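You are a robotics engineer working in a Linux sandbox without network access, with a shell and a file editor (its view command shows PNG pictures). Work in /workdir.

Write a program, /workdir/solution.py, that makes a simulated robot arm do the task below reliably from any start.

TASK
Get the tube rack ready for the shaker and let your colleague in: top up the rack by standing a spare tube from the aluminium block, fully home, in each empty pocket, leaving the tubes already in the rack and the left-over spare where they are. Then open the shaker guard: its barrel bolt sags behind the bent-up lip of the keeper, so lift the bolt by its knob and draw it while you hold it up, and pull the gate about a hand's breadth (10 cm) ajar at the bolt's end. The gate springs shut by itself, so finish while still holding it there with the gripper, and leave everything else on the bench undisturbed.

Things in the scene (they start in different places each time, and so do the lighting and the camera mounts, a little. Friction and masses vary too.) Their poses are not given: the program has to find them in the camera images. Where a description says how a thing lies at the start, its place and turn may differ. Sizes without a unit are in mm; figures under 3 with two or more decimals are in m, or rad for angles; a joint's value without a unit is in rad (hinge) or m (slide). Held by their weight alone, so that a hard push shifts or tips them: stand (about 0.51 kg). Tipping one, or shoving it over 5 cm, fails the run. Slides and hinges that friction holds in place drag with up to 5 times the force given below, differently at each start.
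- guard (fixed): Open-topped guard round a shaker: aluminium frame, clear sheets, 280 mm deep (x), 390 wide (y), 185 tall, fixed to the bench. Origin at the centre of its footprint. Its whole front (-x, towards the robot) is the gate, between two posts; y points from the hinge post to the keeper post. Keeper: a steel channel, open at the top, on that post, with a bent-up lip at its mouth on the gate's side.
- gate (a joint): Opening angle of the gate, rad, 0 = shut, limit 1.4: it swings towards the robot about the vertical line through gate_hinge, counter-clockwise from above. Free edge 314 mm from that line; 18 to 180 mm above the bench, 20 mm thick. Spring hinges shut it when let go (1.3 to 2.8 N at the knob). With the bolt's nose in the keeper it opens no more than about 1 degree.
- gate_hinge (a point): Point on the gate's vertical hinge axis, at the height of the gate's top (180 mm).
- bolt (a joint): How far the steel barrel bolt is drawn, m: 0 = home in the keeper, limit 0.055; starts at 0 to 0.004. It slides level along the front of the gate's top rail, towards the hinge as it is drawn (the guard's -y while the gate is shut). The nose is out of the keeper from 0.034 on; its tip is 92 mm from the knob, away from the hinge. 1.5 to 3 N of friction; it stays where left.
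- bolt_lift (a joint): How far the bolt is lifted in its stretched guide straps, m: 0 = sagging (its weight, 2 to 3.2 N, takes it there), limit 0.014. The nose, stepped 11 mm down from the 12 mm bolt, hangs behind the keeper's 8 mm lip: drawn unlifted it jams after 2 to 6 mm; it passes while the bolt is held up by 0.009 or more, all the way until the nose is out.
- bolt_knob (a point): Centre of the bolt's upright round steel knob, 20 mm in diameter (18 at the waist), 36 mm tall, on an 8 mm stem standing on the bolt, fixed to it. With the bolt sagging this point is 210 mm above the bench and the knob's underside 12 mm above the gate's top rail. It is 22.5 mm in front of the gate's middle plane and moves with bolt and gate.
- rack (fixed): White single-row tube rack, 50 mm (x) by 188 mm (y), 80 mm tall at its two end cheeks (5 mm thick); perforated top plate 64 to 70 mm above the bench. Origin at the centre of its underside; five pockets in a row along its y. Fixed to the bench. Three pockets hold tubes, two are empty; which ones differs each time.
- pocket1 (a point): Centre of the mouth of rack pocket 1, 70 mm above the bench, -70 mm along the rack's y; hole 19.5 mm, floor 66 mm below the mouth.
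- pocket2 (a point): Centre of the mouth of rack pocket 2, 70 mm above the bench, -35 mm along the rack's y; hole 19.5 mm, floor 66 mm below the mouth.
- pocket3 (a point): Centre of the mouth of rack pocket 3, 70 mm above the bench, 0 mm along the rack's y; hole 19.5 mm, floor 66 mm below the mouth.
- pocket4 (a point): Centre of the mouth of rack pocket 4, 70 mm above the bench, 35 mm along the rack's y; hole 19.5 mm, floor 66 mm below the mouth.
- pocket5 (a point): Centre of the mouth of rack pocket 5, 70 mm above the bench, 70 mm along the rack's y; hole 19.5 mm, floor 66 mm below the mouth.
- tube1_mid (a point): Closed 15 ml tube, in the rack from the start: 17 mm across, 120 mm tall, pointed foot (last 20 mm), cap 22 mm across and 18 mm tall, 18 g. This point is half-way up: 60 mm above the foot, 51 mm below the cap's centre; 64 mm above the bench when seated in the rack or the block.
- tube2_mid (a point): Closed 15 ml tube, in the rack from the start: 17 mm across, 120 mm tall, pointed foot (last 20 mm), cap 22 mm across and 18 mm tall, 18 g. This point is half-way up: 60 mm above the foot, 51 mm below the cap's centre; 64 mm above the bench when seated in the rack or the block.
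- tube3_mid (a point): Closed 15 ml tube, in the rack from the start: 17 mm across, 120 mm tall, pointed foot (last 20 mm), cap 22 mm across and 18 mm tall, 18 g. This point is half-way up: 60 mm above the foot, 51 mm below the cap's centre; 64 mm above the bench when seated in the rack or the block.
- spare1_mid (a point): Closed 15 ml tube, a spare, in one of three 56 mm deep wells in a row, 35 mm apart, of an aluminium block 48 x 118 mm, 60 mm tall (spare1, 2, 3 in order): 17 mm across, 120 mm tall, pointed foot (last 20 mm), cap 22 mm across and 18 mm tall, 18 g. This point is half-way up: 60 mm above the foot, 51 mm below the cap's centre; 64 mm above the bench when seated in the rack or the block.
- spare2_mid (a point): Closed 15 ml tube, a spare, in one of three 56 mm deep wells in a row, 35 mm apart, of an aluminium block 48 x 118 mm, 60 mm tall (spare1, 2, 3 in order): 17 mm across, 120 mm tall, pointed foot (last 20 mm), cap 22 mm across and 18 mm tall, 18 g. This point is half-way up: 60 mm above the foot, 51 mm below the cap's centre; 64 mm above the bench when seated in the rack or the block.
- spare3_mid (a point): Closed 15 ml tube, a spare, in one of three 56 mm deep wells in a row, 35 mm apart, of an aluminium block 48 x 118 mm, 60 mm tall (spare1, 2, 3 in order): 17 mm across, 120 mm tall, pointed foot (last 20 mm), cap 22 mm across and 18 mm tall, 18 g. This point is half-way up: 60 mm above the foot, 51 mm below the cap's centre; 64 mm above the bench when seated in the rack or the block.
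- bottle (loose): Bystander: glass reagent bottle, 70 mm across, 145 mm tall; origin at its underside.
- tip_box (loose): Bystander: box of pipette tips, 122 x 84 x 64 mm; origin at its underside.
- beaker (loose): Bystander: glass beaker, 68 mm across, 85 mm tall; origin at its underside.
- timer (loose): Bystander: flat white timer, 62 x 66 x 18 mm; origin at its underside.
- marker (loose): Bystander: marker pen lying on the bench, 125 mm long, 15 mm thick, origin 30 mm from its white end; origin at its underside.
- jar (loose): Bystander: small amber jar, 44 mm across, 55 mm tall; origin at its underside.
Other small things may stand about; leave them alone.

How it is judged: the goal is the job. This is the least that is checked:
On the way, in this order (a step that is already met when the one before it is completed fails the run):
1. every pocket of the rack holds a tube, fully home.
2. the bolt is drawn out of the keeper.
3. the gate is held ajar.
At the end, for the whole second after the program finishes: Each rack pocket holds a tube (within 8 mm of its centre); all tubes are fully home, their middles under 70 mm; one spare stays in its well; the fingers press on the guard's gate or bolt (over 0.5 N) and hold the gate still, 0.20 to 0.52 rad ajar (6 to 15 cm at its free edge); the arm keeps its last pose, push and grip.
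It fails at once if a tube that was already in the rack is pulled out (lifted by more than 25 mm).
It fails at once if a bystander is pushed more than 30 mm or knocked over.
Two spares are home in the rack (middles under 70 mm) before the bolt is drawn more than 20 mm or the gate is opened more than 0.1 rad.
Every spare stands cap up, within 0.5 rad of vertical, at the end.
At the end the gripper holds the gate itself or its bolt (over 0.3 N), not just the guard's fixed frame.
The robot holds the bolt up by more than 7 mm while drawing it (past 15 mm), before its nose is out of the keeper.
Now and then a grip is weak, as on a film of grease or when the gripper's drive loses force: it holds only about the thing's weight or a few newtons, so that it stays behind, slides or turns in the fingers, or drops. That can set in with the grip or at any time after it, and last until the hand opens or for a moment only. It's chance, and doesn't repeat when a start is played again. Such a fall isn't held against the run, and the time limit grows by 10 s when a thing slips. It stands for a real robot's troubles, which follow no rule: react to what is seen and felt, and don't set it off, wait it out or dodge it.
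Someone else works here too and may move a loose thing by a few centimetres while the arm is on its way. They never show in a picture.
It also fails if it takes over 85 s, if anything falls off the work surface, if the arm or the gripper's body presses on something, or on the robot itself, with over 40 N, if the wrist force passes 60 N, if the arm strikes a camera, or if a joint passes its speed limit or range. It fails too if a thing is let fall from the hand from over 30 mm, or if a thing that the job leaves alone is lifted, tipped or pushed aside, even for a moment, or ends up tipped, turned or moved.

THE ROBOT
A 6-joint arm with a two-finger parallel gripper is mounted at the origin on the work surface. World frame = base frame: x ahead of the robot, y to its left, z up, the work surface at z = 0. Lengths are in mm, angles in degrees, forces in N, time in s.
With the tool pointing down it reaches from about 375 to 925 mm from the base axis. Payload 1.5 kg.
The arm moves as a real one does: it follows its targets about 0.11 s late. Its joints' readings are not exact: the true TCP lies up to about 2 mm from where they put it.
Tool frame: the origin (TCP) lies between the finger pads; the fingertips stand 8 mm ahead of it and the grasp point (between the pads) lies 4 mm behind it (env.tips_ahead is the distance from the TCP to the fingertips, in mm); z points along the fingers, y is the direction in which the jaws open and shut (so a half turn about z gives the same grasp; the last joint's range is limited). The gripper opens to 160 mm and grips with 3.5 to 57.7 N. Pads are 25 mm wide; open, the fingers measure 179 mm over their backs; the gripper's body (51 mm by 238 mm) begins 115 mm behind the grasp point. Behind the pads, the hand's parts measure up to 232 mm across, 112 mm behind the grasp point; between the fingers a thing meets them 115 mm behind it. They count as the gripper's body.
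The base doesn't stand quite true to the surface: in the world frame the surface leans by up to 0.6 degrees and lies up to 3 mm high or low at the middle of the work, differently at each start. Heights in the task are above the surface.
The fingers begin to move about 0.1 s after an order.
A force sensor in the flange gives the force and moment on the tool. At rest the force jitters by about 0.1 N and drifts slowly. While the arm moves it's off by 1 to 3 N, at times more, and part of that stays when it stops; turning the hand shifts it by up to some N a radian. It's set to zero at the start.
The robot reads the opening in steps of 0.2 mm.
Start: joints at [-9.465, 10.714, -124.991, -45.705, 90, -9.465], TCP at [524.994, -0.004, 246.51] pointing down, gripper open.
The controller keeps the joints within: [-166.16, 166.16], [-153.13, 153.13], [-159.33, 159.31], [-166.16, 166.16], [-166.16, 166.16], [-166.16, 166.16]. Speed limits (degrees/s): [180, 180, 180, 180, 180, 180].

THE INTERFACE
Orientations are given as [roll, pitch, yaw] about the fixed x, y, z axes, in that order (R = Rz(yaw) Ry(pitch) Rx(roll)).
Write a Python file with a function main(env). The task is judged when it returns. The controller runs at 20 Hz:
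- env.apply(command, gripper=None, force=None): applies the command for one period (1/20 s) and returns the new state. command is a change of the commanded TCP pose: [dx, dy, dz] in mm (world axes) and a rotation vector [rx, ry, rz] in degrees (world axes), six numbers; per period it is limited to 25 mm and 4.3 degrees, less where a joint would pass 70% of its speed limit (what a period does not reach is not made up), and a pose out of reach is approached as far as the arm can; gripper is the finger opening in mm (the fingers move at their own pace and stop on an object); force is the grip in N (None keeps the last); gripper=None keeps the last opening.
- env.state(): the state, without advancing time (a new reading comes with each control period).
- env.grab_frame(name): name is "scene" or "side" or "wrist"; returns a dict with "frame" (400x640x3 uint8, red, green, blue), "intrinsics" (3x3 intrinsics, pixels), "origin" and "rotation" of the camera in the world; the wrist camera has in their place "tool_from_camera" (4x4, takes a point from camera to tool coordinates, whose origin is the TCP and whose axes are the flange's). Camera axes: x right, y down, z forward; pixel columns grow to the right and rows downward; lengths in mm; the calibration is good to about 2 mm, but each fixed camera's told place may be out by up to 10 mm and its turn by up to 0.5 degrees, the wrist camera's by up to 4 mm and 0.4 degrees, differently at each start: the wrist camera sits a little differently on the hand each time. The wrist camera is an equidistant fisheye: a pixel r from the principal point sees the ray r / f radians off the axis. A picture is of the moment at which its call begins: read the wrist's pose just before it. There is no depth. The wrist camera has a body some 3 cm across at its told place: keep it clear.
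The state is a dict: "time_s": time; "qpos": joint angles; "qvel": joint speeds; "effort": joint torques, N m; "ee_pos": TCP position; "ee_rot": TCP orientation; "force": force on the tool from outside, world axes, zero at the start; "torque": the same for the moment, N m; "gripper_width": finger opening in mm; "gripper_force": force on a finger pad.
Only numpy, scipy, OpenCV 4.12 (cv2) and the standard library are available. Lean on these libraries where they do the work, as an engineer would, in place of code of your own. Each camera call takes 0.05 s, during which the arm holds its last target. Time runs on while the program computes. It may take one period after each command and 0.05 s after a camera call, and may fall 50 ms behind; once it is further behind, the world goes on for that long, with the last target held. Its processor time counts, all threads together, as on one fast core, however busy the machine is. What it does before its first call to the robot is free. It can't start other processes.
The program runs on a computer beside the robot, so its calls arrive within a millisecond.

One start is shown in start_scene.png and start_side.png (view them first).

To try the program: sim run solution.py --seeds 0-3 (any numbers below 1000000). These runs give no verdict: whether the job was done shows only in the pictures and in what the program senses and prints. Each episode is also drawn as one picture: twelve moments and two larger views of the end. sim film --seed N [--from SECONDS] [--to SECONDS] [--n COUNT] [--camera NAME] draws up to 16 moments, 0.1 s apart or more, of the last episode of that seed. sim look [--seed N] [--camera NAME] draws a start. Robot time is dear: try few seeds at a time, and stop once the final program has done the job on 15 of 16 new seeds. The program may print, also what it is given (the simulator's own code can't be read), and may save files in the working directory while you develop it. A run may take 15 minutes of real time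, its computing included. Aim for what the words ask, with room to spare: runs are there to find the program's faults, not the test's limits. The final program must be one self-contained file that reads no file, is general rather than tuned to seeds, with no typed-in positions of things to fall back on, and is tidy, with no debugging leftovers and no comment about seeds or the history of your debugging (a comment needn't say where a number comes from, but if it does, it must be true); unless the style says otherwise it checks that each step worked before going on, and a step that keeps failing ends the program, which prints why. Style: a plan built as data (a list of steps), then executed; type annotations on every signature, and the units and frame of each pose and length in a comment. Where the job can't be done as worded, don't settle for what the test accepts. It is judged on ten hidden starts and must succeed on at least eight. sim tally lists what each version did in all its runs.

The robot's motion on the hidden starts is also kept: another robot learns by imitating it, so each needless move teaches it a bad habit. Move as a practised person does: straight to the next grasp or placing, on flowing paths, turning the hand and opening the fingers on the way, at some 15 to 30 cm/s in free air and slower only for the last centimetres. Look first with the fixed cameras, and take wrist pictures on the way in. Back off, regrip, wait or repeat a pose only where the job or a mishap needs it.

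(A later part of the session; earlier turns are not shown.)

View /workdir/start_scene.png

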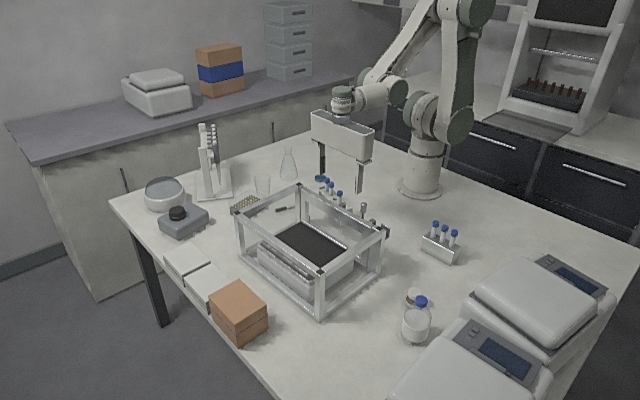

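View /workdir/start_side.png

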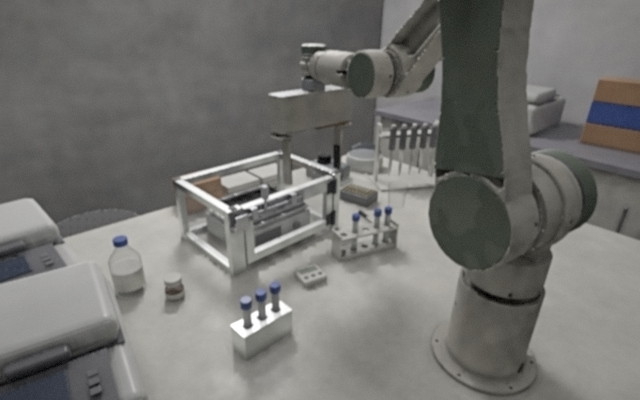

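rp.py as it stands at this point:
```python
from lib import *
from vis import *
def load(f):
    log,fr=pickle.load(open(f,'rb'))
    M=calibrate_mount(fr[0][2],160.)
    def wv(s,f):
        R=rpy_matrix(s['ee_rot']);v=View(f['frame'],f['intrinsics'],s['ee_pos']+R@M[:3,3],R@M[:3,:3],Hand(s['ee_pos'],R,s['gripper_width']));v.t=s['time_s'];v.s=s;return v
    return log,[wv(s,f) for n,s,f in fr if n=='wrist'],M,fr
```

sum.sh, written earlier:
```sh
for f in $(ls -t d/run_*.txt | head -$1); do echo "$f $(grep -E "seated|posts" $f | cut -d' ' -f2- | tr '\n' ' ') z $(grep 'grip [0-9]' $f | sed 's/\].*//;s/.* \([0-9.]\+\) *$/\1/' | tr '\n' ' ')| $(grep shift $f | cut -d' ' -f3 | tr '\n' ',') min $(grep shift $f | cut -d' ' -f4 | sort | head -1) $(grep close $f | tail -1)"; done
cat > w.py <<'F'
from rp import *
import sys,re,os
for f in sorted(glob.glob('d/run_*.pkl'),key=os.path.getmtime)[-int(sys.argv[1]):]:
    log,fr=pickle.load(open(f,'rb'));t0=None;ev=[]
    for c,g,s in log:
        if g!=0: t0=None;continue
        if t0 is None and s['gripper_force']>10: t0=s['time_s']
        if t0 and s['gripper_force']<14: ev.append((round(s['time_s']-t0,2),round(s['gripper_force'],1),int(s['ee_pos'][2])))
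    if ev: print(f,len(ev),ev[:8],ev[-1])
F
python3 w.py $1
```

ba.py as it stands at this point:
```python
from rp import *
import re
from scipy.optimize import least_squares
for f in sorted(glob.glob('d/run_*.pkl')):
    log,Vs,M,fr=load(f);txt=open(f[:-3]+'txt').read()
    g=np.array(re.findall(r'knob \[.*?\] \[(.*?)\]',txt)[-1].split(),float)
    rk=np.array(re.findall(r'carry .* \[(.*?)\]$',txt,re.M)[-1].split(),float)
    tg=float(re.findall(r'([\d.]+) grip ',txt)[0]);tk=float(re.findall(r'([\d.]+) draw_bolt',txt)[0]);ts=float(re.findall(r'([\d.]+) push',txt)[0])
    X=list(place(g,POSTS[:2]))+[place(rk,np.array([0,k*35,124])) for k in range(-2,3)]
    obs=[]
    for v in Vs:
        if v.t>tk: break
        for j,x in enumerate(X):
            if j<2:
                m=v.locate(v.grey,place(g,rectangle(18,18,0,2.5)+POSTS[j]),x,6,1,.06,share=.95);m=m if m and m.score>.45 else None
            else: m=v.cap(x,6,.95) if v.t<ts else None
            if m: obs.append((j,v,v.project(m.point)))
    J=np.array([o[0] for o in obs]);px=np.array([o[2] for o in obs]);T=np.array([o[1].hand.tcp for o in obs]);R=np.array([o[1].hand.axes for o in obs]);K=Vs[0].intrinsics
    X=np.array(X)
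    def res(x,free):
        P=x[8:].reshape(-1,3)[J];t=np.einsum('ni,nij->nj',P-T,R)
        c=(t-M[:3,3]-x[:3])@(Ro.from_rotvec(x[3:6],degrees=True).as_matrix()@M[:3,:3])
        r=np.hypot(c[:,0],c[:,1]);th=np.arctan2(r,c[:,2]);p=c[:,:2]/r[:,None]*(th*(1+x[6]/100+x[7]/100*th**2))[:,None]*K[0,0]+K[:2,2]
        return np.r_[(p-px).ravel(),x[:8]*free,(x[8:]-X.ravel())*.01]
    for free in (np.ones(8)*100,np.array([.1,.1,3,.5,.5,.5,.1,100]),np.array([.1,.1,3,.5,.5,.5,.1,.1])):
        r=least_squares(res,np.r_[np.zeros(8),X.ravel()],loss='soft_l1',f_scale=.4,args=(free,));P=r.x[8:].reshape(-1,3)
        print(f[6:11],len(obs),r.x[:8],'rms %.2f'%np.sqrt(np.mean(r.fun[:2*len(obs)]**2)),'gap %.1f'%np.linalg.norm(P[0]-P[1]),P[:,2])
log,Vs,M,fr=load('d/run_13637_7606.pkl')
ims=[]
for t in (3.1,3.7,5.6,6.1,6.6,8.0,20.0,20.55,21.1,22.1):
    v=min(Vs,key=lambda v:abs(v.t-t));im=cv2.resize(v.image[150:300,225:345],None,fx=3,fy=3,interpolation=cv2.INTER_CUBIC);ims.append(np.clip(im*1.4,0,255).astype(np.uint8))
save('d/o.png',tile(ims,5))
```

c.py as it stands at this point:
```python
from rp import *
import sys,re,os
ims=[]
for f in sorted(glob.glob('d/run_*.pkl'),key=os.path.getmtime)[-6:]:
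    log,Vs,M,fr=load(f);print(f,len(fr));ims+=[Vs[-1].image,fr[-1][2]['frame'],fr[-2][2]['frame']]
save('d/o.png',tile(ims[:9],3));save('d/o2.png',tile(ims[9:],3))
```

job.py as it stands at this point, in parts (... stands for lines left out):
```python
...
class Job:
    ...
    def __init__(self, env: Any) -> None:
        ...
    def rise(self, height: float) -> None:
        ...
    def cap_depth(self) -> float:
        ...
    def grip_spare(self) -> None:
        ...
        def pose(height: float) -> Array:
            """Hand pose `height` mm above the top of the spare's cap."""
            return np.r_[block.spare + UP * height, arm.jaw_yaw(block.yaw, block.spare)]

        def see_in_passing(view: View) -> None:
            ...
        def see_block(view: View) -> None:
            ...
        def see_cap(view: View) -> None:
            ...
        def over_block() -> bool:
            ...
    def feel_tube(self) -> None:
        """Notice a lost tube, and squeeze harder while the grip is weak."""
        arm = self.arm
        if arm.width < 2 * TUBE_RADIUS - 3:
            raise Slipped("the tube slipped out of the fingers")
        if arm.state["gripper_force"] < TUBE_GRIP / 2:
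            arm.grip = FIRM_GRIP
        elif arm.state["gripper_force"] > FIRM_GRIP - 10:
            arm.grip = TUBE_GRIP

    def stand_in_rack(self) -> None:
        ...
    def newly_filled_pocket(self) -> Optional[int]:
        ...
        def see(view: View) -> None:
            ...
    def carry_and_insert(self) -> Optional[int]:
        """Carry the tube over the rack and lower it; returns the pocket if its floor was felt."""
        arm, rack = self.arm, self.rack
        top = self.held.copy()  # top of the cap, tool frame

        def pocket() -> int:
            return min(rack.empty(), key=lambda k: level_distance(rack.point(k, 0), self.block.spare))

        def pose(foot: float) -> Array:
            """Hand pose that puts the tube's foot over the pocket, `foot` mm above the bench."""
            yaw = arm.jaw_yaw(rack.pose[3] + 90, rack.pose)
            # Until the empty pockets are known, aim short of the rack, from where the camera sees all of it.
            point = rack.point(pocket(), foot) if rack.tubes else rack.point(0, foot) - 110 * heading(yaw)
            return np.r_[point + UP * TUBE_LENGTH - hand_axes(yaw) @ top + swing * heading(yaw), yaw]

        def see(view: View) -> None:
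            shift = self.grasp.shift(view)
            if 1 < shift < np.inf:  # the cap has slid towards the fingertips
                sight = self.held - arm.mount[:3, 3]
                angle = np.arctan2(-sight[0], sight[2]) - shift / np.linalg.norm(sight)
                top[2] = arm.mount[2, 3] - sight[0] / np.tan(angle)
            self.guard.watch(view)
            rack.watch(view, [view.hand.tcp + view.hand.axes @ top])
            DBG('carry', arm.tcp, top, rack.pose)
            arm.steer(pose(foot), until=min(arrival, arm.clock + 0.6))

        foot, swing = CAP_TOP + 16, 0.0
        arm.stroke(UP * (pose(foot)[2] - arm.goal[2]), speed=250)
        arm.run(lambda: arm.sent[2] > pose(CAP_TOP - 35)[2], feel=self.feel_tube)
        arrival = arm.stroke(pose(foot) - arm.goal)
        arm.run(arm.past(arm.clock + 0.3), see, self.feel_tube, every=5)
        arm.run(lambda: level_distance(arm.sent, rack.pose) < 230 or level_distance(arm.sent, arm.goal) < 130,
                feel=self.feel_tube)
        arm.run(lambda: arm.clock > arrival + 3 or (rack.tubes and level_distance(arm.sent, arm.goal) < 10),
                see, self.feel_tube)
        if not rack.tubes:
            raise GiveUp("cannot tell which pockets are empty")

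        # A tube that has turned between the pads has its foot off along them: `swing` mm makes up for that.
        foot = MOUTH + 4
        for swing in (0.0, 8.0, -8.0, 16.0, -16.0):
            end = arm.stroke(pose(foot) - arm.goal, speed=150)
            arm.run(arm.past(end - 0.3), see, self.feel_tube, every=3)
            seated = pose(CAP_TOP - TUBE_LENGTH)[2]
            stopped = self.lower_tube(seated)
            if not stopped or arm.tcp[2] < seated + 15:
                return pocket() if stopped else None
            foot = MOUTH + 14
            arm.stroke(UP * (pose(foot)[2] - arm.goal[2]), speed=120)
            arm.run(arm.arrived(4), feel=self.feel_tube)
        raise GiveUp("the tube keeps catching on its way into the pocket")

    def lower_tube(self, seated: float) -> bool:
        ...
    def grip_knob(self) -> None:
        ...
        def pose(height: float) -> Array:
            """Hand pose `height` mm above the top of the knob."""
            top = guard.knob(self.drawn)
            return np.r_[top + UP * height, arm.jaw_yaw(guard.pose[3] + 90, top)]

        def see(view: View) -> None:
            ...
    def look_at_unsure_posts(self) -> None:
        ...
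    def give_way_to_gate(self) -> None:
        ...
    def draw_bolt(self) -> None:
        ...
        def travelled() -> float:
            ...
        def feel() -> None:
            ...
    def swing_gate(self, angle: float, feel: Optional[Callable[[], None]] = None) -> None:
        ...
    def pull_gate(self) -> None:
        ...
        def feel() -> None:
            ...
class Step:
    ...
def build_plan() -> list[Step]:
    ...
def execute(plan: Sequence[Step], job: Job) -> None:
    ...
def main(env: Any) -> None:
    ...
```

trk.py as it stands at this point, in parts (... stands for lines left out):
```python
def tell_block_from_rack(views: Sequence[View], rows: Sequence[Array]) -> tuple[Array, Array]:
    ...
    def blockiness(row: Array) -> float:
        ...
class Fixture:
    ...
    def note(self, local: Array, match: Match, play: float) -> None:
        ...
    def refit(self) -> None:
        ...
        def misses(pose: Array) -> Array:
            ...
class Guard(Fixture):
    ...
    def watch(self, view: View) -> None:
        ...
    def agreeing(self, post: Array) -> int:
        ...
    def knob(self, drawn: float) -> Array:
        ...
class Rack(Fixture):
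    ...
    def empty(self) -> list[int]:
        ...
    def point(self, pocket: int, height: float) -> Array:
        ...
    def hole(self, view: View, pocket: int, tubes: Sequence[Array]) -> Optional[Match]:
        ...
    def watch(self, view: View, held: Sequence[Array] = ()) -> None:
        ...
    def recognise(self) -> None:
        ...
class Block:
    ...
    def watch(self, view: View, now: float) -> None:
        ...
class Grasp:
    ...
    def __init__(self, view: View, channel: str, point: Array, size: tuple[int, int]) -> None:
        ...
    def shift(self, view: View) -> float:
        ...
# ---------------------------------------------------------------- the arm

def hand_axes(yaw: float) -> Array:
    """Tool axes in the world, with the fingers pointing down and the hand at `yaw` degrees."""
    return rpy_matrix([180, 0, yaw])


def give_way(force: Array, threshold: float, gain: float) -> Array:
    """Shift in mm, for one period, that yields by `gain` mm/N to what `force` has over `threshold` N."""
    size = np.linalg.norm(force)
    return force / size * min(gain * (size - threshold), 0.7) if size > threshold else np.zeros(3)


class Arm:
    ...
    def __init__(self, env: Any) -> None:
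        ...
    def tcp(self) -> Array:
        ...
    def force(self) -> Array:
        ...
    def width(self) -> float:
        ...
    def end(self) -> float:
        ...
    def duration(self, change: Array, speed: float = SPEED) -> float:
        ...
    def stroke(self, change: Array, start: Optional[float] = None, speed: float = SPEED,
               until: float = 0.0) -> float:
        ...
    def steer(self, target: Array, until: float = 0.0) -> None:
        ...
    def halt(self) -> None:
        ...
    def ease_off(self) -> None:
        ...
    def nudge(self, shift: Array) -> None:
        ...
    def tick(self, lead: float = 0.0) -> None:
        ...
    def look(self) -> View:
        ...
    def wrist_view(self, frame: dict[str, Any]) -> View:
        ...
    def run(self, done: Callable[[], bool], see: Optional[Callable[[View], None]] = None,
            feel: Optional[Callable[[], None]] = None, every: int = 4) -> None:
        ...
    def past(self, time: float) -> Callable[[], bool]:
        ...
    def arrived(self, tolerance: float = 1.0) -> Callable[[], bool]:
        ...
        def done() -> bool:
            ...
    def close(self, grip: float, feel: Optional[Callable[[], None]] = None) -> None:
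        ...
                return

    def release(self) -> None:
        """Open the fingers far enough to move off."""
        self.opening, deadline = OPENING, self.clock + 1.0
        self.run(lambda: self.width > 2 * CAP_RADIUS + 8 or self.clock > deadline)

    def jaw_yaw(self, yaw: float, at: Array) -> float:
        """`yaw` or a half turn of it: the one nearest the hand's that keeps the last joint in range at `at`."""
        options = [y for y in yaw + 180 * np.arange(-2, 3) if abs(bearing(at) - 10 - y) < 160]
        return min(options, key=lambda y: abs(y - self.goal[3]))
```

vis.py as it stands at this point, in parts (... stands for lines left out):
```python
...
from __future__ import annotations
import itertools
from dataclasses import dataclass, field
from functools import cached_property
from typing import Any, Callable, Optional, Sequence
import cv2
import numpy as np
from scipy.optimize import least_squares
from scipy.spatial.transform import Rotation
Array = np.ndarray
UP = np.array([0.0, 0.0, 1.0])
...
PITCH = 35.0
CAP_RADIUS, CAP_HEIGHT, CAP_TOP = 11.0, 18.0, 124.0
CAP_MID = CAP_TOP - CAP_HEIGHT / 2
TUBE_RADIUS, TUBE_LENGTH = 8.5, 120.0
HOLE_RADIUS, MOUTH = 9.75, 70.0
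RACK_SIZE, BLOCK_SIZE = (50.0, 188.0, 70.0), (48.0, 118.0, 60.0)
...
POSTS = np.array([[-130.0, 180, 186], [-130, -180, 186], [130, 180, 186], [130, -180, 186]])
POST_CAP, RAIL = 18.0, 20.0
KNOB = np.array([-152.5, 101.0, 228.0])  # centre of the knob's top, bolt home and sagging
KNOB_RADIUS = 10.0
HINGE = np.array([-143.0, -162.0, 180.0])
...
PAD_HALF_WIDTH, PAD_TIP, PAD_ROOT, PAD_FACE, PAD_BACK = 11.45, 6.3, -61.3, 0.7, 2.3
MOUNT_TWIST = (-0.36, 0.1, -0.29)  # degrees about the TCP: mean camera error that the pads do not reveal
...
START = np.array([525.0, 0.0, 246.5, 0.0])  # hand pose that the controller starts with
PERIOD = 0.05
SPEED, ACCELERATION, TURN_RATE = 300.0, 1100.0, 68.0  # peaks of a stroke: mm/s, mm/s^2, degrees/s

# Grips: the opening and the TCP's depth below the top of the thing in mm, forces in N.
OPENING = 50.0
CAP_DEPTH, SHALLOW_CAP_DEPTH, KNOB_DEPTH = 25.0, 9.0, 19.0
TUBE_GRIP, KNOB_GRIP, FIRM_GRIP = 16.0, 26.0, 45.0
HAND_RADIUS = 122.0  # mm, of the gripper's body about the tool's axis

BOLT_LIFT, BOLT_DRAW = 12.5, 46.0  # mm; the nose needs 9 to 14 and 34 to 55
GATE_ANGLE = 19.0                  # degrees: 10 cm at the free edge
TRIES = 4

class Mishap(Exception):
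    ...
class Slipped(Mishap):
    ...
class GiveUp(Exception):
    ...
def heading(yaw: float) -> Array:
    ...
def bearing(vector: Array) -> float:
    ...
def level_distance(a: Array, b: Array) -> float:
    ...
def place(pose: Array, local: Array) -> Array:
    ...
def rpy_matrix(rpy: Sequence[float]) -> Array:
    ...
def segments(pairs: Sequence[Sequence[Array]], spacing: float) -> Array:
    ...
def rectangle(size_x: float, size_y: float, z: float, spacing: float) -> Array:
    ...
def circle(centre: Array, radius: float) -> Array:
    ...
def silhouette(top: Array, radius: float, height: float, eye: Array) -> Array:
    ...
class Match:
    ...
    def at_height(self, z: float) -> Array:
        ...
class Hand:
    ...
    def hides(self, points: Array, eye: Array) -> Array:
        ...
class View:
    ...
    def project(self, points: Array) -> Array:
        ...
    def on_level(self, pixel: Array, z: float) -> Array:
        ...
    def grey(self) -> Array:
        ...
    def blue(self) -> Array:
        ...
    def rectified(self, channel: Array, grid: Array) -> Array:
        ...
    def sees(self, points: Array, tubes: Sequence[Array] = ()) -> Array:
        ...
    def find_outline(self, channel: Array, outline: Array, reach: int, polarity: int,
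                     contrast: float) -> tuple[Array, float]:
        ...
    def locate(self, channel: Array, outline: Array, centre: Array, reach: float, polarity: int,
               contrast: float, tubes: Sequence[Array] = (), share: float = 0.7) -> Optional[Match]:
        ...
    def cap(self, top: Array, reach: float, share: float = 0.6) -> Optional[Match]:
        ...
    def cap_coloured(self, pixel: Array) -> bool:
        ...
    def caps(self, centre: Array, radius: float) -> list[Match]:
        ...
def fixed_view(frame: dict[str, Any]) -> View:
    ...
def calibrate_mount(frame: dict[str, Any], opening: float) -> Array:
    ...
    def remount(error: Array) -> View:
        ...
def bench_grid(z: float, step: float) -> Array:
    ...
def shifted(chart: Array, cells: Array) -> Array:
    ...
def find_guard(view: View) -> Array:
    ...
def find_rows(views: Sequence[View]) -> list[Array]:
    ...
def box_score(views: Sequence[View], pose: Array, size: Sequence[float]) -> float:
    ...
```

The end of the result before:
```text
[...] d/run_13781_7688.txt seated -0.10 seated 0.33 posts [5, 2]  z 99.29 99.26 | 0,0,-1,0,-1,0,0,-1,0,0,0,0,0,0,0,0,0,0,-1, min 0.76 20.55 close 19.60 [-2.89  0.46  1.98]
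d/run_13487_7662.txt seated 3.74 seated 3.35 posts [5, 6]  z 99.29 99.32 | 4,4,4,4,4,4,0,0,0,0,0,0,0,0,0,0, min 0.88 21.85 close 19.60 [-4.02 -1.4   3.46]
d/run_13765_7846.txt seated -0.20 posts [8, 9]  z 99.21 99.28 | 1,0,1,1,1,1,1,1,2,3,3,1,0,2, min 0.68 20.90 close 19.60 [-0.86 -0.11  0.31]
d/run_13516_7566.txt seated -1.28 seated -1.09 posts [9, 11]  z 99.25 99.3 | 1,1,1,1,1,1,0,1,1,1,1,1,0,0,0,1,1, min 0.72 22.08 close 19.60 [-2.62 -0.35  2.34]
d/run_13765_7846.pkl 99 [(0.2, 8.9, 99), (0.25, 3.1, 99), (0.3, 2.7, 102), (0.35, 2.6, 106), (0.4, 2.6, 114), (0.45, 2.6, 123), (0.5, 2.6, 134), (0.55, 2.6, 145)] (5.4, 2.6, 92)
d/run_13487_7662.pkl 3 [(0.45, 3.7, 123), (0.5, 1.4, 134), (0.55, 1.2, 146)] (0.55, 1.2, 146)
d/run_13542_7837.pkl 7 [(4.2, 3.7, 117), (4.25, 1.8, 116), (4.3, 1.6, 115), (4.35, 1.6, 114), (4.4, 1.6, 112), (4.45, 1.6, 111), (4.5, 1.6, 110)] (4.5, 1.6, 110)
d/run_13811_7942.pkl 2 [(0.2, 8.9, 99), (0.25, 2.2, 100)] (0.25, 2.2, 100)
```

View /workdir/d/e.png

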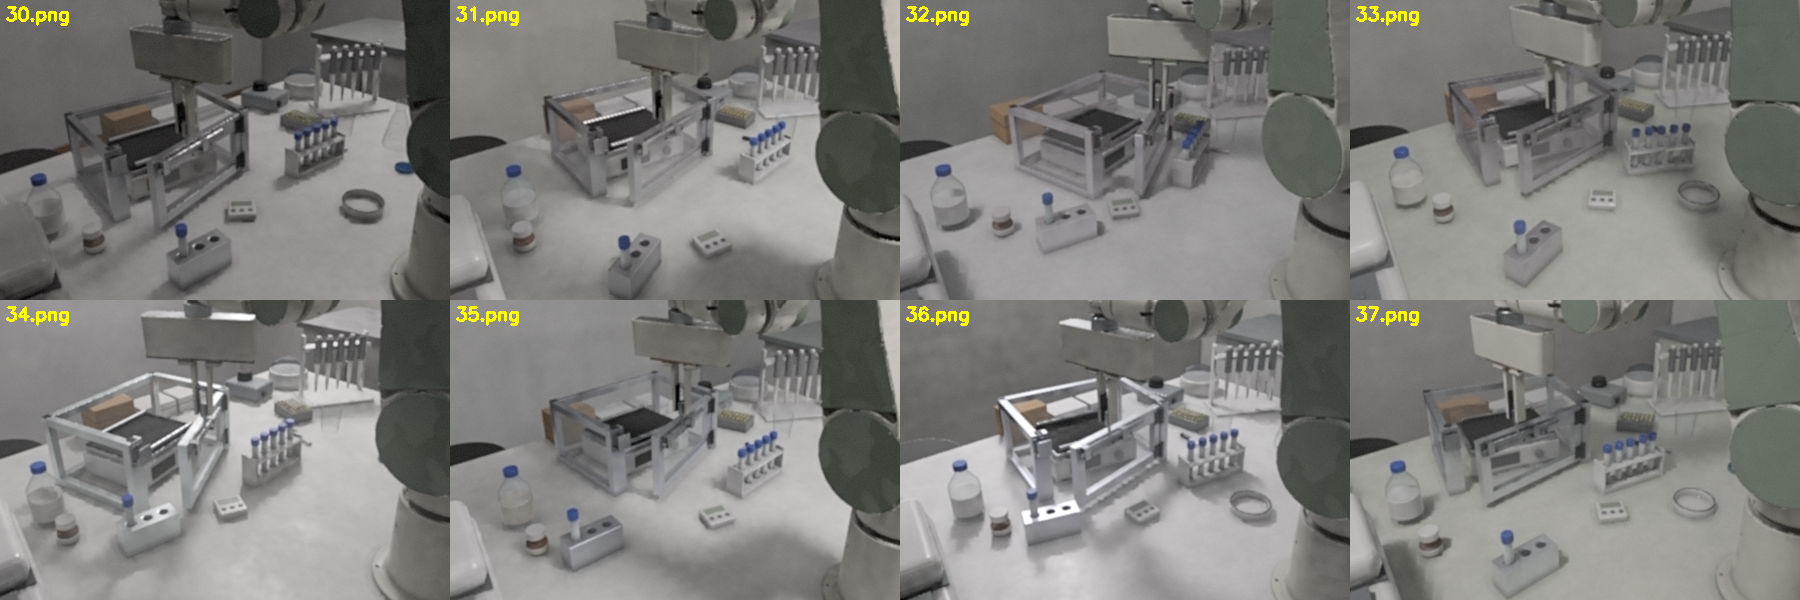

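```bash
cd /workdir; cat > c.py <<'E'
from rp import *
import sys,re,os
arr=lambda s:np.array(s.split(),float)
for f in sorted(glob.glob('d/run_*.txt'),key=os.path.getmtime):
    t=open(f).read()
    k=re.findall(r'knob \[.*?\] \[(.*?)\]',t)
    if not k: continue
    g=arr(k[-1]);sv=[arr(x) for x in re.findall(r'\[(.*?)\]',t.split('\n')[0])]
    c=[arr(x) for x in re.findall(r'grip [\d.]+ \[.*?\] \[(.*?)\]',t)]
    rk=arr(re.findall(r'carry .* \[(.*?)\]$',t,re.M)[-1])
    b=np.r_[c[1][:2],0,bearing(c[0]-c[1])+90]
    h=place(g,HINGE);gate=np.r_[h[:2],0,g[3]+19]
    G=place(gate,np.array([[3,y,0] for y in range(0,315,4)]+[[x,314,0] for x in range(3,24,4)]))
    d=lambda P:np.linalg.norm(P[:,None,:2]-G[None,:,:2],axis=2).min()
    print(f[6:16],'block moved %.0f'%level_distance(sv[1],b),'pitch %.1f'%level_distance(*c[:2]),'guard err %.0f %.1f'%(level_distance(sv[0],g),sv[0][3]-g[3]),'clear block %.0f rack %.0f'%(d(place(b,rectangle(48,118,0,4)[0])),d(place(rk,rectangle(50,188,0,4)[0]))),'knob-spare %.0f'%level_distance(place(g,KNOB),c[0]))
E
python3 c.py; grep -B26 seated d/run_13811_7942.txt | tail -34; sim film --seed 37 --from 15.5 --to 17.5 --n 6 --camera side
```

```text
13543_7633 block moved 18 pitch 35.1 guard err 18 1.0 clear block 141 rack 167 knob-spare 254
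13658_7486 block moved 5 pitch 34.5 guard err 14 0.2 clear block 143 rack 116 knob-spare 256
13637_7606 block moved 8 pitch 34.7 guard err 11 -0.6 clear block 123 rack 133 knob-spare 234
13751_7887 block moved 14 pitch 34.9 guard err 8 -0.2 clear block 155 rack 155 knob-spare 273
13632_7644 block moved 11 pitch 34.7 guard err 9 -0.3 clear block 79 rack 86 knob-spare 208
13625_7510 block moved 7 pitch 34.4 guard err 7 2.1 clear block 68 rack 108 knob-spare 189
13706_7715 block moved 12 pitch 34.3 guard err 22 0.6 clear block 31 rack 172 knob-spare 153
13633_7735 block moved 11 pitch 34.7 guard err 0 0.0 clear block 87 rack 130 knob-spare 212
13432_7474 block moved 6 pitch 34.2 guard err 0 0.2 clear block 105 rack 115 knob-spare 206
13651_7807 block moved 12 pitch 34.1 guard err 0 0.0 clear block 119 rack 121 knob-spare 239
13927_7707 block moved 12 pitch 34.4 guard err 0 0.2 clear block 27 rack 70 knob-spare 150
13539_7818 block moved 10 pitch 34.8 guard err 0 -0.0 clear block 118 rack 167 knob-spare 229
13676_7647 block moved 5 pitch 34.2 guard err 1 -0.1 clear block 127 rack 107 knob-spare 245
13447_7888 block moved 4 pitch 35.0 guard err 1 0.1 clear block 224 rack 265 knob-spare 344
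13816_7701 block moved 6 pitch 33.7 guard err 0 0.3 clear block 103 rack 179 knob-spare 226
13532_7376 block moved 6 pitch 34.1 guard err 2 0.2 clear block 134 rack 169 knob-spare 255
13671_7505 block moved 9 pitch 34.2 guard err 0 0.2 clear block 147 rack 184 knob-spare 250
13595_7720 block moved 10 pitch 35.0 guard err 0 0.1 clear block 89 rack 84 knob-spare 218
13516_7566 block moved 10 pitch 35.0 guard err 1 0.2 clear block 159 rack 138 knob-spare 288
13765_7846 block moved 8 pitch 34.9 guard err 0 -0.1 clear block 156 rack 83 knob-spare 284
13487_7662 block moved 8 pitch 34.9 guard err 2 0.3 clear block 126 rack 123 knob-spare 237
13781_7688 block moved 6 pitch 34.4 guard err 13 3.2 clear block 143 rack 58 knob-spare 218
13542_7837 block moved 6 pitch 33.8 guard err 1 0.1 clear block 41 rack 83 knob-spare 138
13733_7608 block moved 6 pitch 34.7 guard err 1 -0.1 clear block 160 rack 132 knob-spare 258
13664_7838 block moved 8 pitch 33.2 guard err 4 1.0 clear block 20 rack 97 knob-spare 144
13811_7942 block moved 9 pitch 34.5 guard err 1 -0.2 clear block 213 rack 106 knob-spare 323
8.00 push 7.47 [-0.06 -0.17 -0.33]
8.05 push 6.20 [-0.1   0.15 -0.5 ]
8.10 push 5.36 [-0.3   0.15 -0.4 ]
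8.15 push 4.72 [-0.58  0.09 -0.3 ]
8.20 push 4.23 [-1.84  0.38  4.72]
8.20 seated 4.23
--
14.85 carry [425.14 -74.2  232.8 ] [  0.16   0.   -24.7 ] [ 443.88  -78.26   -1.22 -191.87]
15.15 shift -1 0.92
15.15 carry [ 435.25 -107.91  233.03] [  0.16   0.   -24.7 ] [ 443.86  -78.27   -1.23 -191.89]
15.35 shift 0 0.89
15.35 carry [ 438.48 -112.81  217.32] [  0.16   0.   -24.7 ] [ 443.84  -78.27   -1.23 -191.91]
15.65 push 73.89 [ 0.13  2.24 -1.84]
15.70 push 67.80 [ 0.46  0.37 -0.75]
15.75 push 63.02 [ 0.24  1.85 -0.94]
15.80 push 59.52 [-0.73  0.22 -0.56]
15.85 push 56.79 [-0.29  0.75  0.48]
15.90 push 54.01 [0.47 0.62 1.38]
15.95 push 50.72 [-0.34  0.2   1.13]
16.00 push 46.94 [-0.87  1.36  0.9 ]
16.05 push 42.99 [-0.35  1.74  0.48]
16.10 push 38.95 [-1.22  1.22  0.45]
16.15 push 34.91 [-0.43  0.61  0.84]
16.20 push 30.93 [-0.06  0.5   0.27]
16.25 push 27.09 [-1.16  0.85  0.09]
16.30 push 23.42 [-1.14 -0.39  0.89]
16.35 push 19.91 [-1.25  0.3   0.54]
16.40 push 16.63 [-0.65  0.31  0.61]
16.45 push 13.71 [-1.01  0.75 -0.03]
16.50 push 11.19 [-0.51  0.39 -0.33]
16.55 push 9.05 [-0.5   0.16  0.46]
16.60 push 7.34 [0.66 0.62 0.89]
16.65 push 6.91 [-2.4   0.9   8.15]
16.65 seated 6.91
picture: /workdir/pics/part_0_37.png
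```

```bash
cd /workdir; cat > c.py <<'E'
from rp import *
import sys,re,os
for f in sorted(glob.glob('d/run_*.pkl'),key=os.path.getmtime)[-8:]:
    t=open(f[:-3]+'txt').read();log,Vs,M,fr=load(f)
    c=[np.array(x.split(),float) for x in re.findall(r'grip [\d.]+ \[.*?\] \[(.*?)\]',t)];tg=[float(x) for x in re.findall(r'([\d.]+) grip \d',t)]
    out=[]
    for v in Vs:
        if level_distance(v.hand.tcp,c[1])<50 and v.hand.opening>45 and 150<v.hand.tcp[2]<200:
            m=v.cap(c[1],6)
            if m: out.append((v.t>tg[0]+1,m.point[:2]))
    a=np.mean([p for k,p in out if not k],0);b=np.mean([p for k,p in out if k],0)
    S=[s for _,_,s in log if tg[0]<s['time_s']<tg[0]+.55];P=np.array([s['ee_pos'] for s in S]);F=np.array([s['force'] for s in S])
    print(f[6:11],'2nd spare shift',b-a,'lift err',np.linalg.norm(P[:,:2]-P[0,:2],axis=1).round(1),'F',np.linalg.norm(F[:,:2]-F[0,:2],axis=1).max().round(1))
E
python3 c.py
python3 - <<'E'
s=open('job.py').read()
s=s.replace('''        """Notice a lost tube, and squeeze harder while the grip is weak."""
        arm = self.arm
        if arm.width < 2 * TUBE_RADIUS - 3:
            raise Slipped("the tube slipped out of the fingers")
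        if arm.state["gripper_force"] < TUBE_GRIP / 2:
            arm.grip = FIRM_GRIP
        elif arm.state["gripper_force"] > FIRM_GRIP - 10:
            arm.grip = TUBE_GRIP
''','''        if self.arm.width < 2 * TUBE_RADIUS - 3:
            raise Slipped("the tube slipped out of the fingers")
''')
s=s.replace("arm.jaw_yaw(block.yaw, block.spare)","jaw_yaw(block.yaw, block.spare, block.yaw)")
s=s.replace("arm.jaw_yaw(rack.pose[3] + 90, rack.pose)","jaw_yaw(rack.pose[3] + 90, rack.pose, arm.goal[3])")
s=s.replace("arm.jaw_yaw(guard.pose[3] + 90, top)","jaw_yaw(guard.pose[3] + 90, top, arm.goal[3])")
s=s.replace("""level_distance(arm.sent, arm.goal) < 10),
                see, self.feel_tube)""","""level_distance(arm.sent, arm.goal) < 10),
                see, self.feel_tube, every=5)""")
open('job.py','w').write(s)
s=open('trk.py').read()
a=s.index("    def jaw_yaw");s=s[:a].rstrip()+"\n\n\n"
s=s.replace("def give_way(",'''def jaw_yaw(yaw: float, at: Array, liked: float) -> float:
    """`yaw` or a half turn of it: the one nearest `liked` that keeps the last joint in range at the point `at`."""
    options = [y for y in yaw + 180 * np.arange(-2, 3) if abs(bearing(at) - 10 - y) < 160]
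    return min(options, key=lambda y: abs(y - liked))


def give_way(''')
open('trk.py','w').write(s)
s=open('vis.py').read()
s=s.replace("TUBE_GRIP, KNOB_GRIP, FIRM_GRIP = 16.0, 26.0, 45.0","TUBE_GRIP, KNOB_GRIP = 16.0, 26.0")
open('vis.py','w').write(s)
s=open('harness.py').read()
s=s.replace("    tag = '%d","    e.grab_frame('scene'); e.grab_frame('side')\n    tag = '%d")
open('harness.py','w').write(s)
E
```

```text
13516 2nd spare shift [-1.1  -0.54] lift err [0.  0.  0.1 1.  2.3 2.9 2.9 2.9 2.9 2.8] F 1.3
13765 2nd spare shift [-0.99  0.31] lift err [0.  0.1 0.9 2.2 2.8 2.8 2.7 2.6 2.6] F 2.3
13487 2nd spare shift [-0.98  1.13] lift err [0.  0.1 0.8 2.1 2.7 2.7 2.9 2.8 2.6] F 2.1
13781 2nd spare shift [-1.14  0.53] lift err [0.  0.1 0.9 2.1 2.7 2.6 2.6 2.5 2.3] F 1.0
13542 2nd spare shift [-0.78  0.09] lift err [0.  0.  0.1 1.  2.2 2.8 2.7 2.5 2.4 2.2] F 1.6
13733 2nd spare shift [-0.71 -0.43] lift err [0.  0.  0.1 0.8 1.9 2.6 2.5 2.4 2.2 2. ] F 1.7
13664 2nd spare shift [-1.17 -0.69] lift err [0.  0.2 1.1 2.2 2.9 2.8 2.6 2.4 2.2 2. ] F 1.4
13811 2nd spare shift [-0.85 -0.08] lift err [0.  0.1 1.1 2.4 3.1 3.1 3.  2.9 2.8] F 1.5
```

```bash
cd /workdir; python3 - <<'E'
s=open('job.py').read()
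s=s.replace('''        arm.stroke(UP * (pose(foot)[2] - arm.goal[2]), speed=250)
''','''        arm.nudge(LIFT_DRIFT * heading(bearing(arm.tcp)))
        arm.stroke(UP * (pose(foot)[2] - arm.goal[2]), speed=230)
''')
open('job.py','w').write(s)
s=open('vis.py').read()
s=s.replace("degrees/s\n","degrees/s\nLIFT_DRIFT = 2.3  # mm that the TCP strays towards the base in a brisk lift; it would drag the block along\n",1)
open('vis.py','w').write(s)
E
cat > inj.py <<'E'

def _both(*fs):
    def f(s, g, force):
        for k in fs: g, force = k(s, g, force)
        return g, force
    return f
def _shift_block(dx, dy, dyaw):
    global tell_block_from_rack
    old = tell_block_from_rack
    tell_block_from_rack = lambda v, r: (lambda b, k: (b + [dx, dy, 0, dyaw], k))(*old(v, r))
def _bad_hold(dx):
    old = Job.carry_and_insert; n = [0]
    def f(s):
        n[0] += 1
        if n[0] == 1: s.held[0] += dx
        return old(s)
    Job.carry_and_insert = f
def _forget():
    old = Job.grip_knob; n = [0]
    def f(s):
        n[0] += 1
        if n[0] == 1: s.guard.sightings = []; s.guard.pose += [12, -15, 0, 1.5]
        return old(s)
    Job.grip_knob = f
E
b(){ (cat vis.py trk.py job.py harness.py inj.py; echo "$2") > dev$1.py; sim run dev$1.py --seeds $1 | grep -v "^1 run"; }
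b 40 "INJECT=_both(_drop([0.1],1,8),_drop([0.15],4,6)); _shift_block(25,35,12)"
b 41 "INJECT=_both(_drop([3.55],2,6),_drop([0.65],3,14)); _shift_block(-20,-40,-12)"
b 42 "INJECT=_drop([2.3],3,8); _bad_hold(12); _forget()"
b 43 "INJECT=_drop([1.5],1,4)"
bash sum.sh 4; python3 c.py 2>&1 | tail -5
```

```text
seed 40: ran (7.17 s, 0.27 s of it while the program computed)
  peaks (forces smoothed over 0.04 s; joint_speed as a share of its limit): {'wrist_N': 4.95, 'joint_speed': 0.58}
  printed:
    inject 0.1 4.0667
    Trying again to stand the first spare in the rack: the tube slipped out of the fingers.
    Stopped: a spare has fallen, and stands neither in the block nor in the rack.
    tag 13846_7882 t 5.7167
seed 40 drawn, picture: /workdir/pics/film_47_40.png
seed 41: ran (24.87 s, 0.28 s of it while the program computed)
  peaks (forces smoothed over 0.04 s; joint_speed as a share of its limit): {'wrist_N': 10.33, 'joint_speed': 0.54}
  printed:
    inject 3.55 17.325
    Trying again to stand the second spare in the rack: the tube is not in the rack.
    Stopped: a spare has fallen, and stands neither in the block nor in the rack.
    tag 13472_7652 t 23.425
seed 41 drawn, picture: /workdir/pics/film_48_41.png
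seed 42: ran (34.89 s, 0.29 s of it while the program computed)
  peaks (forces smoothed over 0.04 s; joint_speed as a share of its limit): {'wrist_N': 19.15, 'joint_speed': 0.59}
  printed:
    inject 2.3 29.4917
    Trying again to pull the gate ajar: the fingers lost their hold on the knob.
    The rack is full and the gate is held ajar.
    tag 13606_7484 t 33.4417
seed 42 drawn, picture: /workdir/pics/film_49_42.png
seed 43: ran (10.87 s, 0.28 s of it while the program computed)
  peaks (forces smoothed over 0.04 s; joint_speed as a share of its limit): {'wrist_N': 5.23, 'joint_speed': 0.56}
  printed:
    inject 1.5 5.225
    Trying again to stand the first spare in the rack: the tube is not in the rack.
    Stopped: a spare has fallen, and stands neither in the block nor in the rack.
    tag 13650_7596 t 9.425
seed 43 drawn, picture: /workdir/pics/film_50_43.png
d/run_13650_7596.txt  z 99.37 | 0,-5, min 0.30 
d/run_13606_7484.txt seated 61.11 seated -5.60 posts [0, 0] posts [3, 4]  z 99.32 99.32 | 0,-1,-1,-1,-1,-1,0,0,0,0,0,0,-7,-1,-1,0,0,0, min 0.75 31.94 close 19.60 [-3.92 -0.12  2.2 ]
d/run_13472_7652.txt seated 0.95  z 99.31 99.38 | 0,0,0,-1,0,0,0,0,0,0,0,-5,-1,26, min 0.16 
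d/run_13846_7882.txt  z 99.31 |  min  
d/run_13606_7484.pkl 75 [(2.2, 10.3, 237), (2.25, 9.1, 237), (2.3, 9.0, 237), (2.35, 9.0, 237), (2.4, 9.0, 237), (2.45, 9.0, 237), (2.5, 9.0, 237), (2.6, 9.0, 236)] (6.2, 9.0, 89)
Traceback (most recent call last):
  File "/workdir/c.py", line 8, in <module>
    if level_distance(v.hand.tcp,c[1])<50 and v.hand.opening>45 and 150<v.hand.tcp[2]<200:
                                 ~^^^
IndexError: list index out of range
```

```bash
cd /workdir; cat d/run_13846_7882.txt; tail -22 d/run_13472_7652.txt; grep -E "push|seated|carry" d/run_13606_7484.txt | head -32; cat > c2.py <<'E'
from rp import *
ims=[]
for f in ('13846_7882','13472_7652'):
    log,Vs,M,fr=load('d/run_%s.pkl'%f)
    ims+=[Vs[-1].image,Vs[-3 if f[2]=='8' else -12].image,fr[-1][2]['frame']]
save('d/o.png',tile(ims,3))
E
python3 c2.py
```

View /workdir/d/o.png

```text
0.00 survey [801.88  41.79  -0.26   3.7 ] [441.  281.    0.   34.5] [422. -96.   0.   0.]
0.00 grip the first spare
1.17 recognise (0, 1, 3) {2: 0.29927280426025393, 4: -0.09771933525800705, -1: 0.23102179050445557} [(0.20155346900224688, 2), (0.5302945947647095, 1)]
2.57 above [423.26 217.23 184.38] [ 0.27 -0.04 25.  ] 0.00 2
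2.77 above [425.45 217.93 172.86] [-0.09 -0.63 25.  ] 0.00 2
2.97 above [425.58 218.32 147.72] [ 0.23 -0.   25.  ] 0.00 2
3.17 above [424.96 217.9  120.05] [ 0.11 -0.19 25.  ] 0.00 2
3.37 above [424.45 217.45 101.69] [-0.31  0.14 25.  ] 0.00 2
3.97 grip 21.19 [423.89 216.9   99.31] [423.65 216.9  124.  ]
3.97 stand the first spare in the rack
4.67 grip the first spare12.53 above [403.23 279.49 186.07] [ 0.1   0.04 25.  ] 0.00 2
12.72 above [404.89 281.39 172.26] [ 0.24 -0.47 25.  ] 0.00 2
12.93 above [405.06 281.59 147.15] [-0.27 -0.39 25.  ] 0.00 2
13.12 above [404.59 281.24 119.58] [-0.02 -0.44 25.  ] 0.00 2
13.32 above [403.62 280.28 101.38] [-0.07 -0.08 25.  ] 0.00 2
13.78 grip 21.19 [403.64 279.54  99.38] [403.26 279.29 124.  ]
13.78 stand the second spare in the rack
14.68 shift 0 0.99
14.68 carry [404.34 277.24 224.28] [  0.31   0.   -24.62] [ 400.41 -242.85    2.99 -205.86]
16.23 shift 0 0.99
16.23 carry [383.   -59.96 237.79] [  0.31   0.   -24.62] [ 400.43 -242.83    2.87 -205.86]
16.52 shift 0 0.99
16.52 carry [ 377.76 -144.56  237.65] [  0.31   0.   -24.62] [ 400.47 -242.78    2.87 -205.82]
16.82 shift 0 0.98
16.82 carry [ 373.35 -216.93  237.36] [  0.31   0.   -24.62] [ 400.47 -242.75    2.92 -205.83]
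17.12 shift -5 0.91
17.12 carry [ 371.23 -270.73  237.86] [  0.31   0.   -24.62] [ 400.47 -242.74    2.92 -205.83]
17.43 shift -1 0.99
17.43 carry [ 370.53 -300.42  237.35] [  0.31   0.   -24.62] [ 400.45 -242.76    2.88 -205.84]
17.62 shift 26 0.16
17.62 carry [ 371.69 -306.68  221.48] [  0.31   0.   -24.62] [ 400.41 -242.83    2.61 -205.9 ]
19.68 grip the second spare4.79 carry [395.6  271.27 216.22] [ 12.1    0.   -24.68] [ 446. -198.    0.  -30.]
6.04 carry [480.87 -12.67 235.2 ] [ 12.1    0.   -24.68] [ 446. -198.    0.  -30.]
6.34 carry [498.24 -69.28 234.99] [ 12.1    0.   -24.68] [ 446. -198.    0.  -30.]
6.64 carry [506.47 -91.43 235.1 ] [ 12.1    0.   -24.68] [ 438.4  -209.49    1.54 -205.55]
6.94 carry [ 500.91 -102.05  235.14] [ 12.1    0.   -24.68] [ 438.38 -209.13    1.96 -205.61]
7.24 carry [ 465.28 -161.2   236.53] [ 12.1    0.   -24.68] [ 438.4  -209.04    2.08 -205.61]
7.49 carry [ 444.86 -197.48  236.95] [ 12.1    0.   -24.68] [ 438.33 -209.08    1.92 -205.65]
7.69 carry [ 445.   -198.96  220.39] [ 12.1    0.   -24.68] [ 438.33 -209.02    1.98 -205.68]
7.99 push 73.55 [-1.08  0.83 -0.32]
8.04 push 67.54 [-0.43 -0.99  0.04]
8.09 push 62.83 [ 0.08  0.12 -0.06]
8.14 push 61.11 [-2.98  1.65 11.89]
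8.14 seated 61.11
8.89 push 71.83 [ 0.22 -0.24  0.12]
8.94 push 69.11 [ 0.38  0.09 -0.24]
8.99 push 66.05 [0.74 0.73 0.03]
9.04 push 62.71 [ 1.52 -0.12  0.92]
9.09 push 59.15 [ 1.63 -0.6  -0.09]
9.14 push 55.40 [ 1.42 -0.47  0.83]
9.19 push 51.51 [ 0.33 -0.35 -0.37]
9.24 push 47.65 [ 0.82  0.02 -0.05]
9.29 push 43.85 [ 0.92 -0.69 -0.88]
9.34 push 40.04 [ 0.91 -1.03  1.29]
9.39 push 36.10 [ 1.56 -1.    0.31]
9.44 push 32.15 [ 1.18 -1.02  0.53]
9.49 push 28.44 [ 0.33 -0.84 -0.31]
9.54 push 24.93 [ 0.46 -1.02 -0.26]
9.59 push 21.68 [-0.17 -0.62 -0.37]
9.64 push 18.64 [ 0.27 -1.31  0.04]
9.69 push 15.85 [ 0.51 -1.93  0.37]
9.74 push 13.30 [ 0.78 -1.39  0.12]
9.79 push 11.05 [ 0.63 -1.91 -0.2 ]
```

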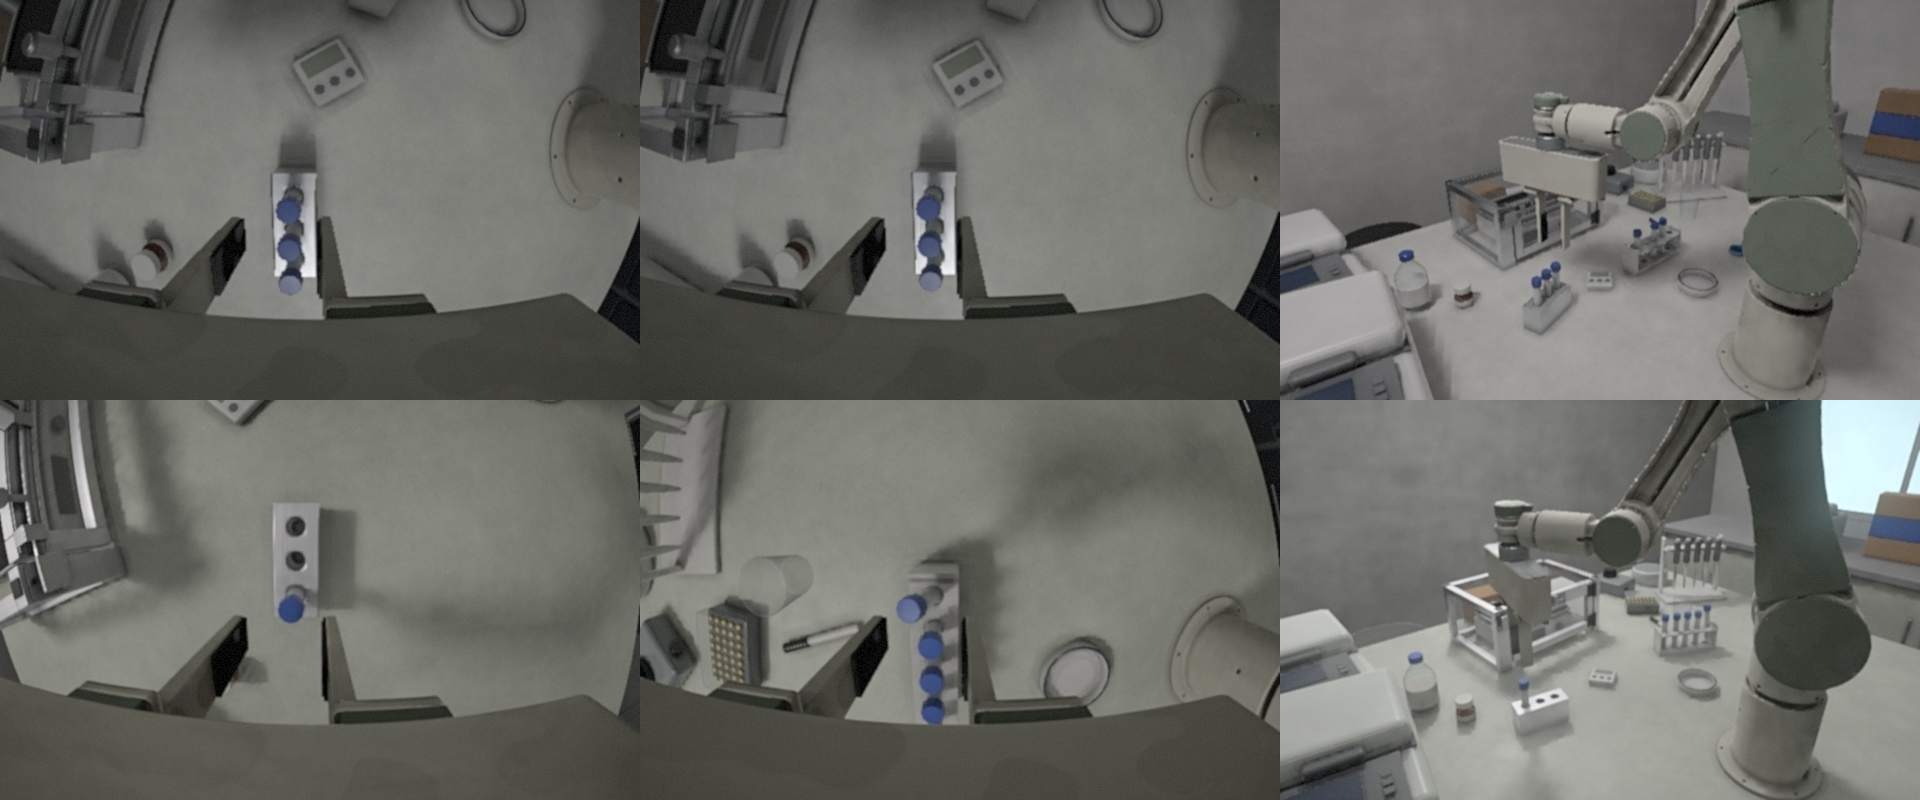

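```bash
cd /workdir; cat > c2.py <<'E'
from rp import *
import os,re
log,Vs,M,fr=load('d/run_13846_7882.pkl');v=Vs[-1]
p=v.on_level(np.array([290.,283]),124);o=silhouette(p,11,18,v.eye);print(v.blue[283,290],v.blue[208,289],v.image[283,290],v.image[208,289],v.sees(o[0]).mean(),v.locate(v.blue,o,p,7,-1,.025),v.cap_coloured(np.array([290.,283])))
log,Vs,M,fr=load('d/run_13472_7652.pkl')
ims=[cv2.resize(v.image[140:300,230:350],None,fx=2.5,fy=2.5) for v in Vs if 17.7<v.t<19.8][::2]
ims.append(cv2.resize(fr[-1][2]['frame'][185:265,380:440],(300,400),interpolation=cv2.INTER_CUBIC))
save('d/o.png',tile(ims,6))
for f in sorted(glob.glob('d/run_*.txt'),key=os.path.getmtime):
    print(f[6:11],re.findall(r'([\d.]+) recognise',open(f).read()),end='; ')
E
python3 c2.py
```

View /workdir/d/o.png

```text
0.1611108 0.34367573 [114 119 139] [ 57  68 107] 0.3611111111111111 None True
13543 ['1.14']; 13658 ['0.63']; 13637 ['0.90']; 13751 ['0.95']; 13632 ['0.62']; 13625 ['6.11']; 13706 ['0.90']; 13633 ['0.83']; 13432 ['1.27']; 13651 ['1.47']; 13927 ['6.53']; 13539 ['1.19']; 13676 ['0.79']; 13447 ['6.83']; 13816 ['0.82']; 13809 ['1.21']; 13532 ['1.27']; 13671 ['1.21']; 13595 ['0.83']; 13680 ['0.80']; 13621 ['1.27']; 13599 ['1.21']; 13551 ['0.85']; 13623 ['0.76']; 13668 ['1.22']; 13516 ['1.23']; 13765 ['5.75']; 13487 ['0.80']; 13781 ['6.00']; 13542 ['0.78']; 13733 ['1.18']; 13664 ['6.21']; 13811 ['0.85']; 13846 ['1.17']; 13472 ['7.22']; 13606 ['0.79', '1.19', '1.59', '6.04', '6.34', '6.64']; 13650 ['0.78', '1.18', '5.53', '7.47', '7.88'];
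```

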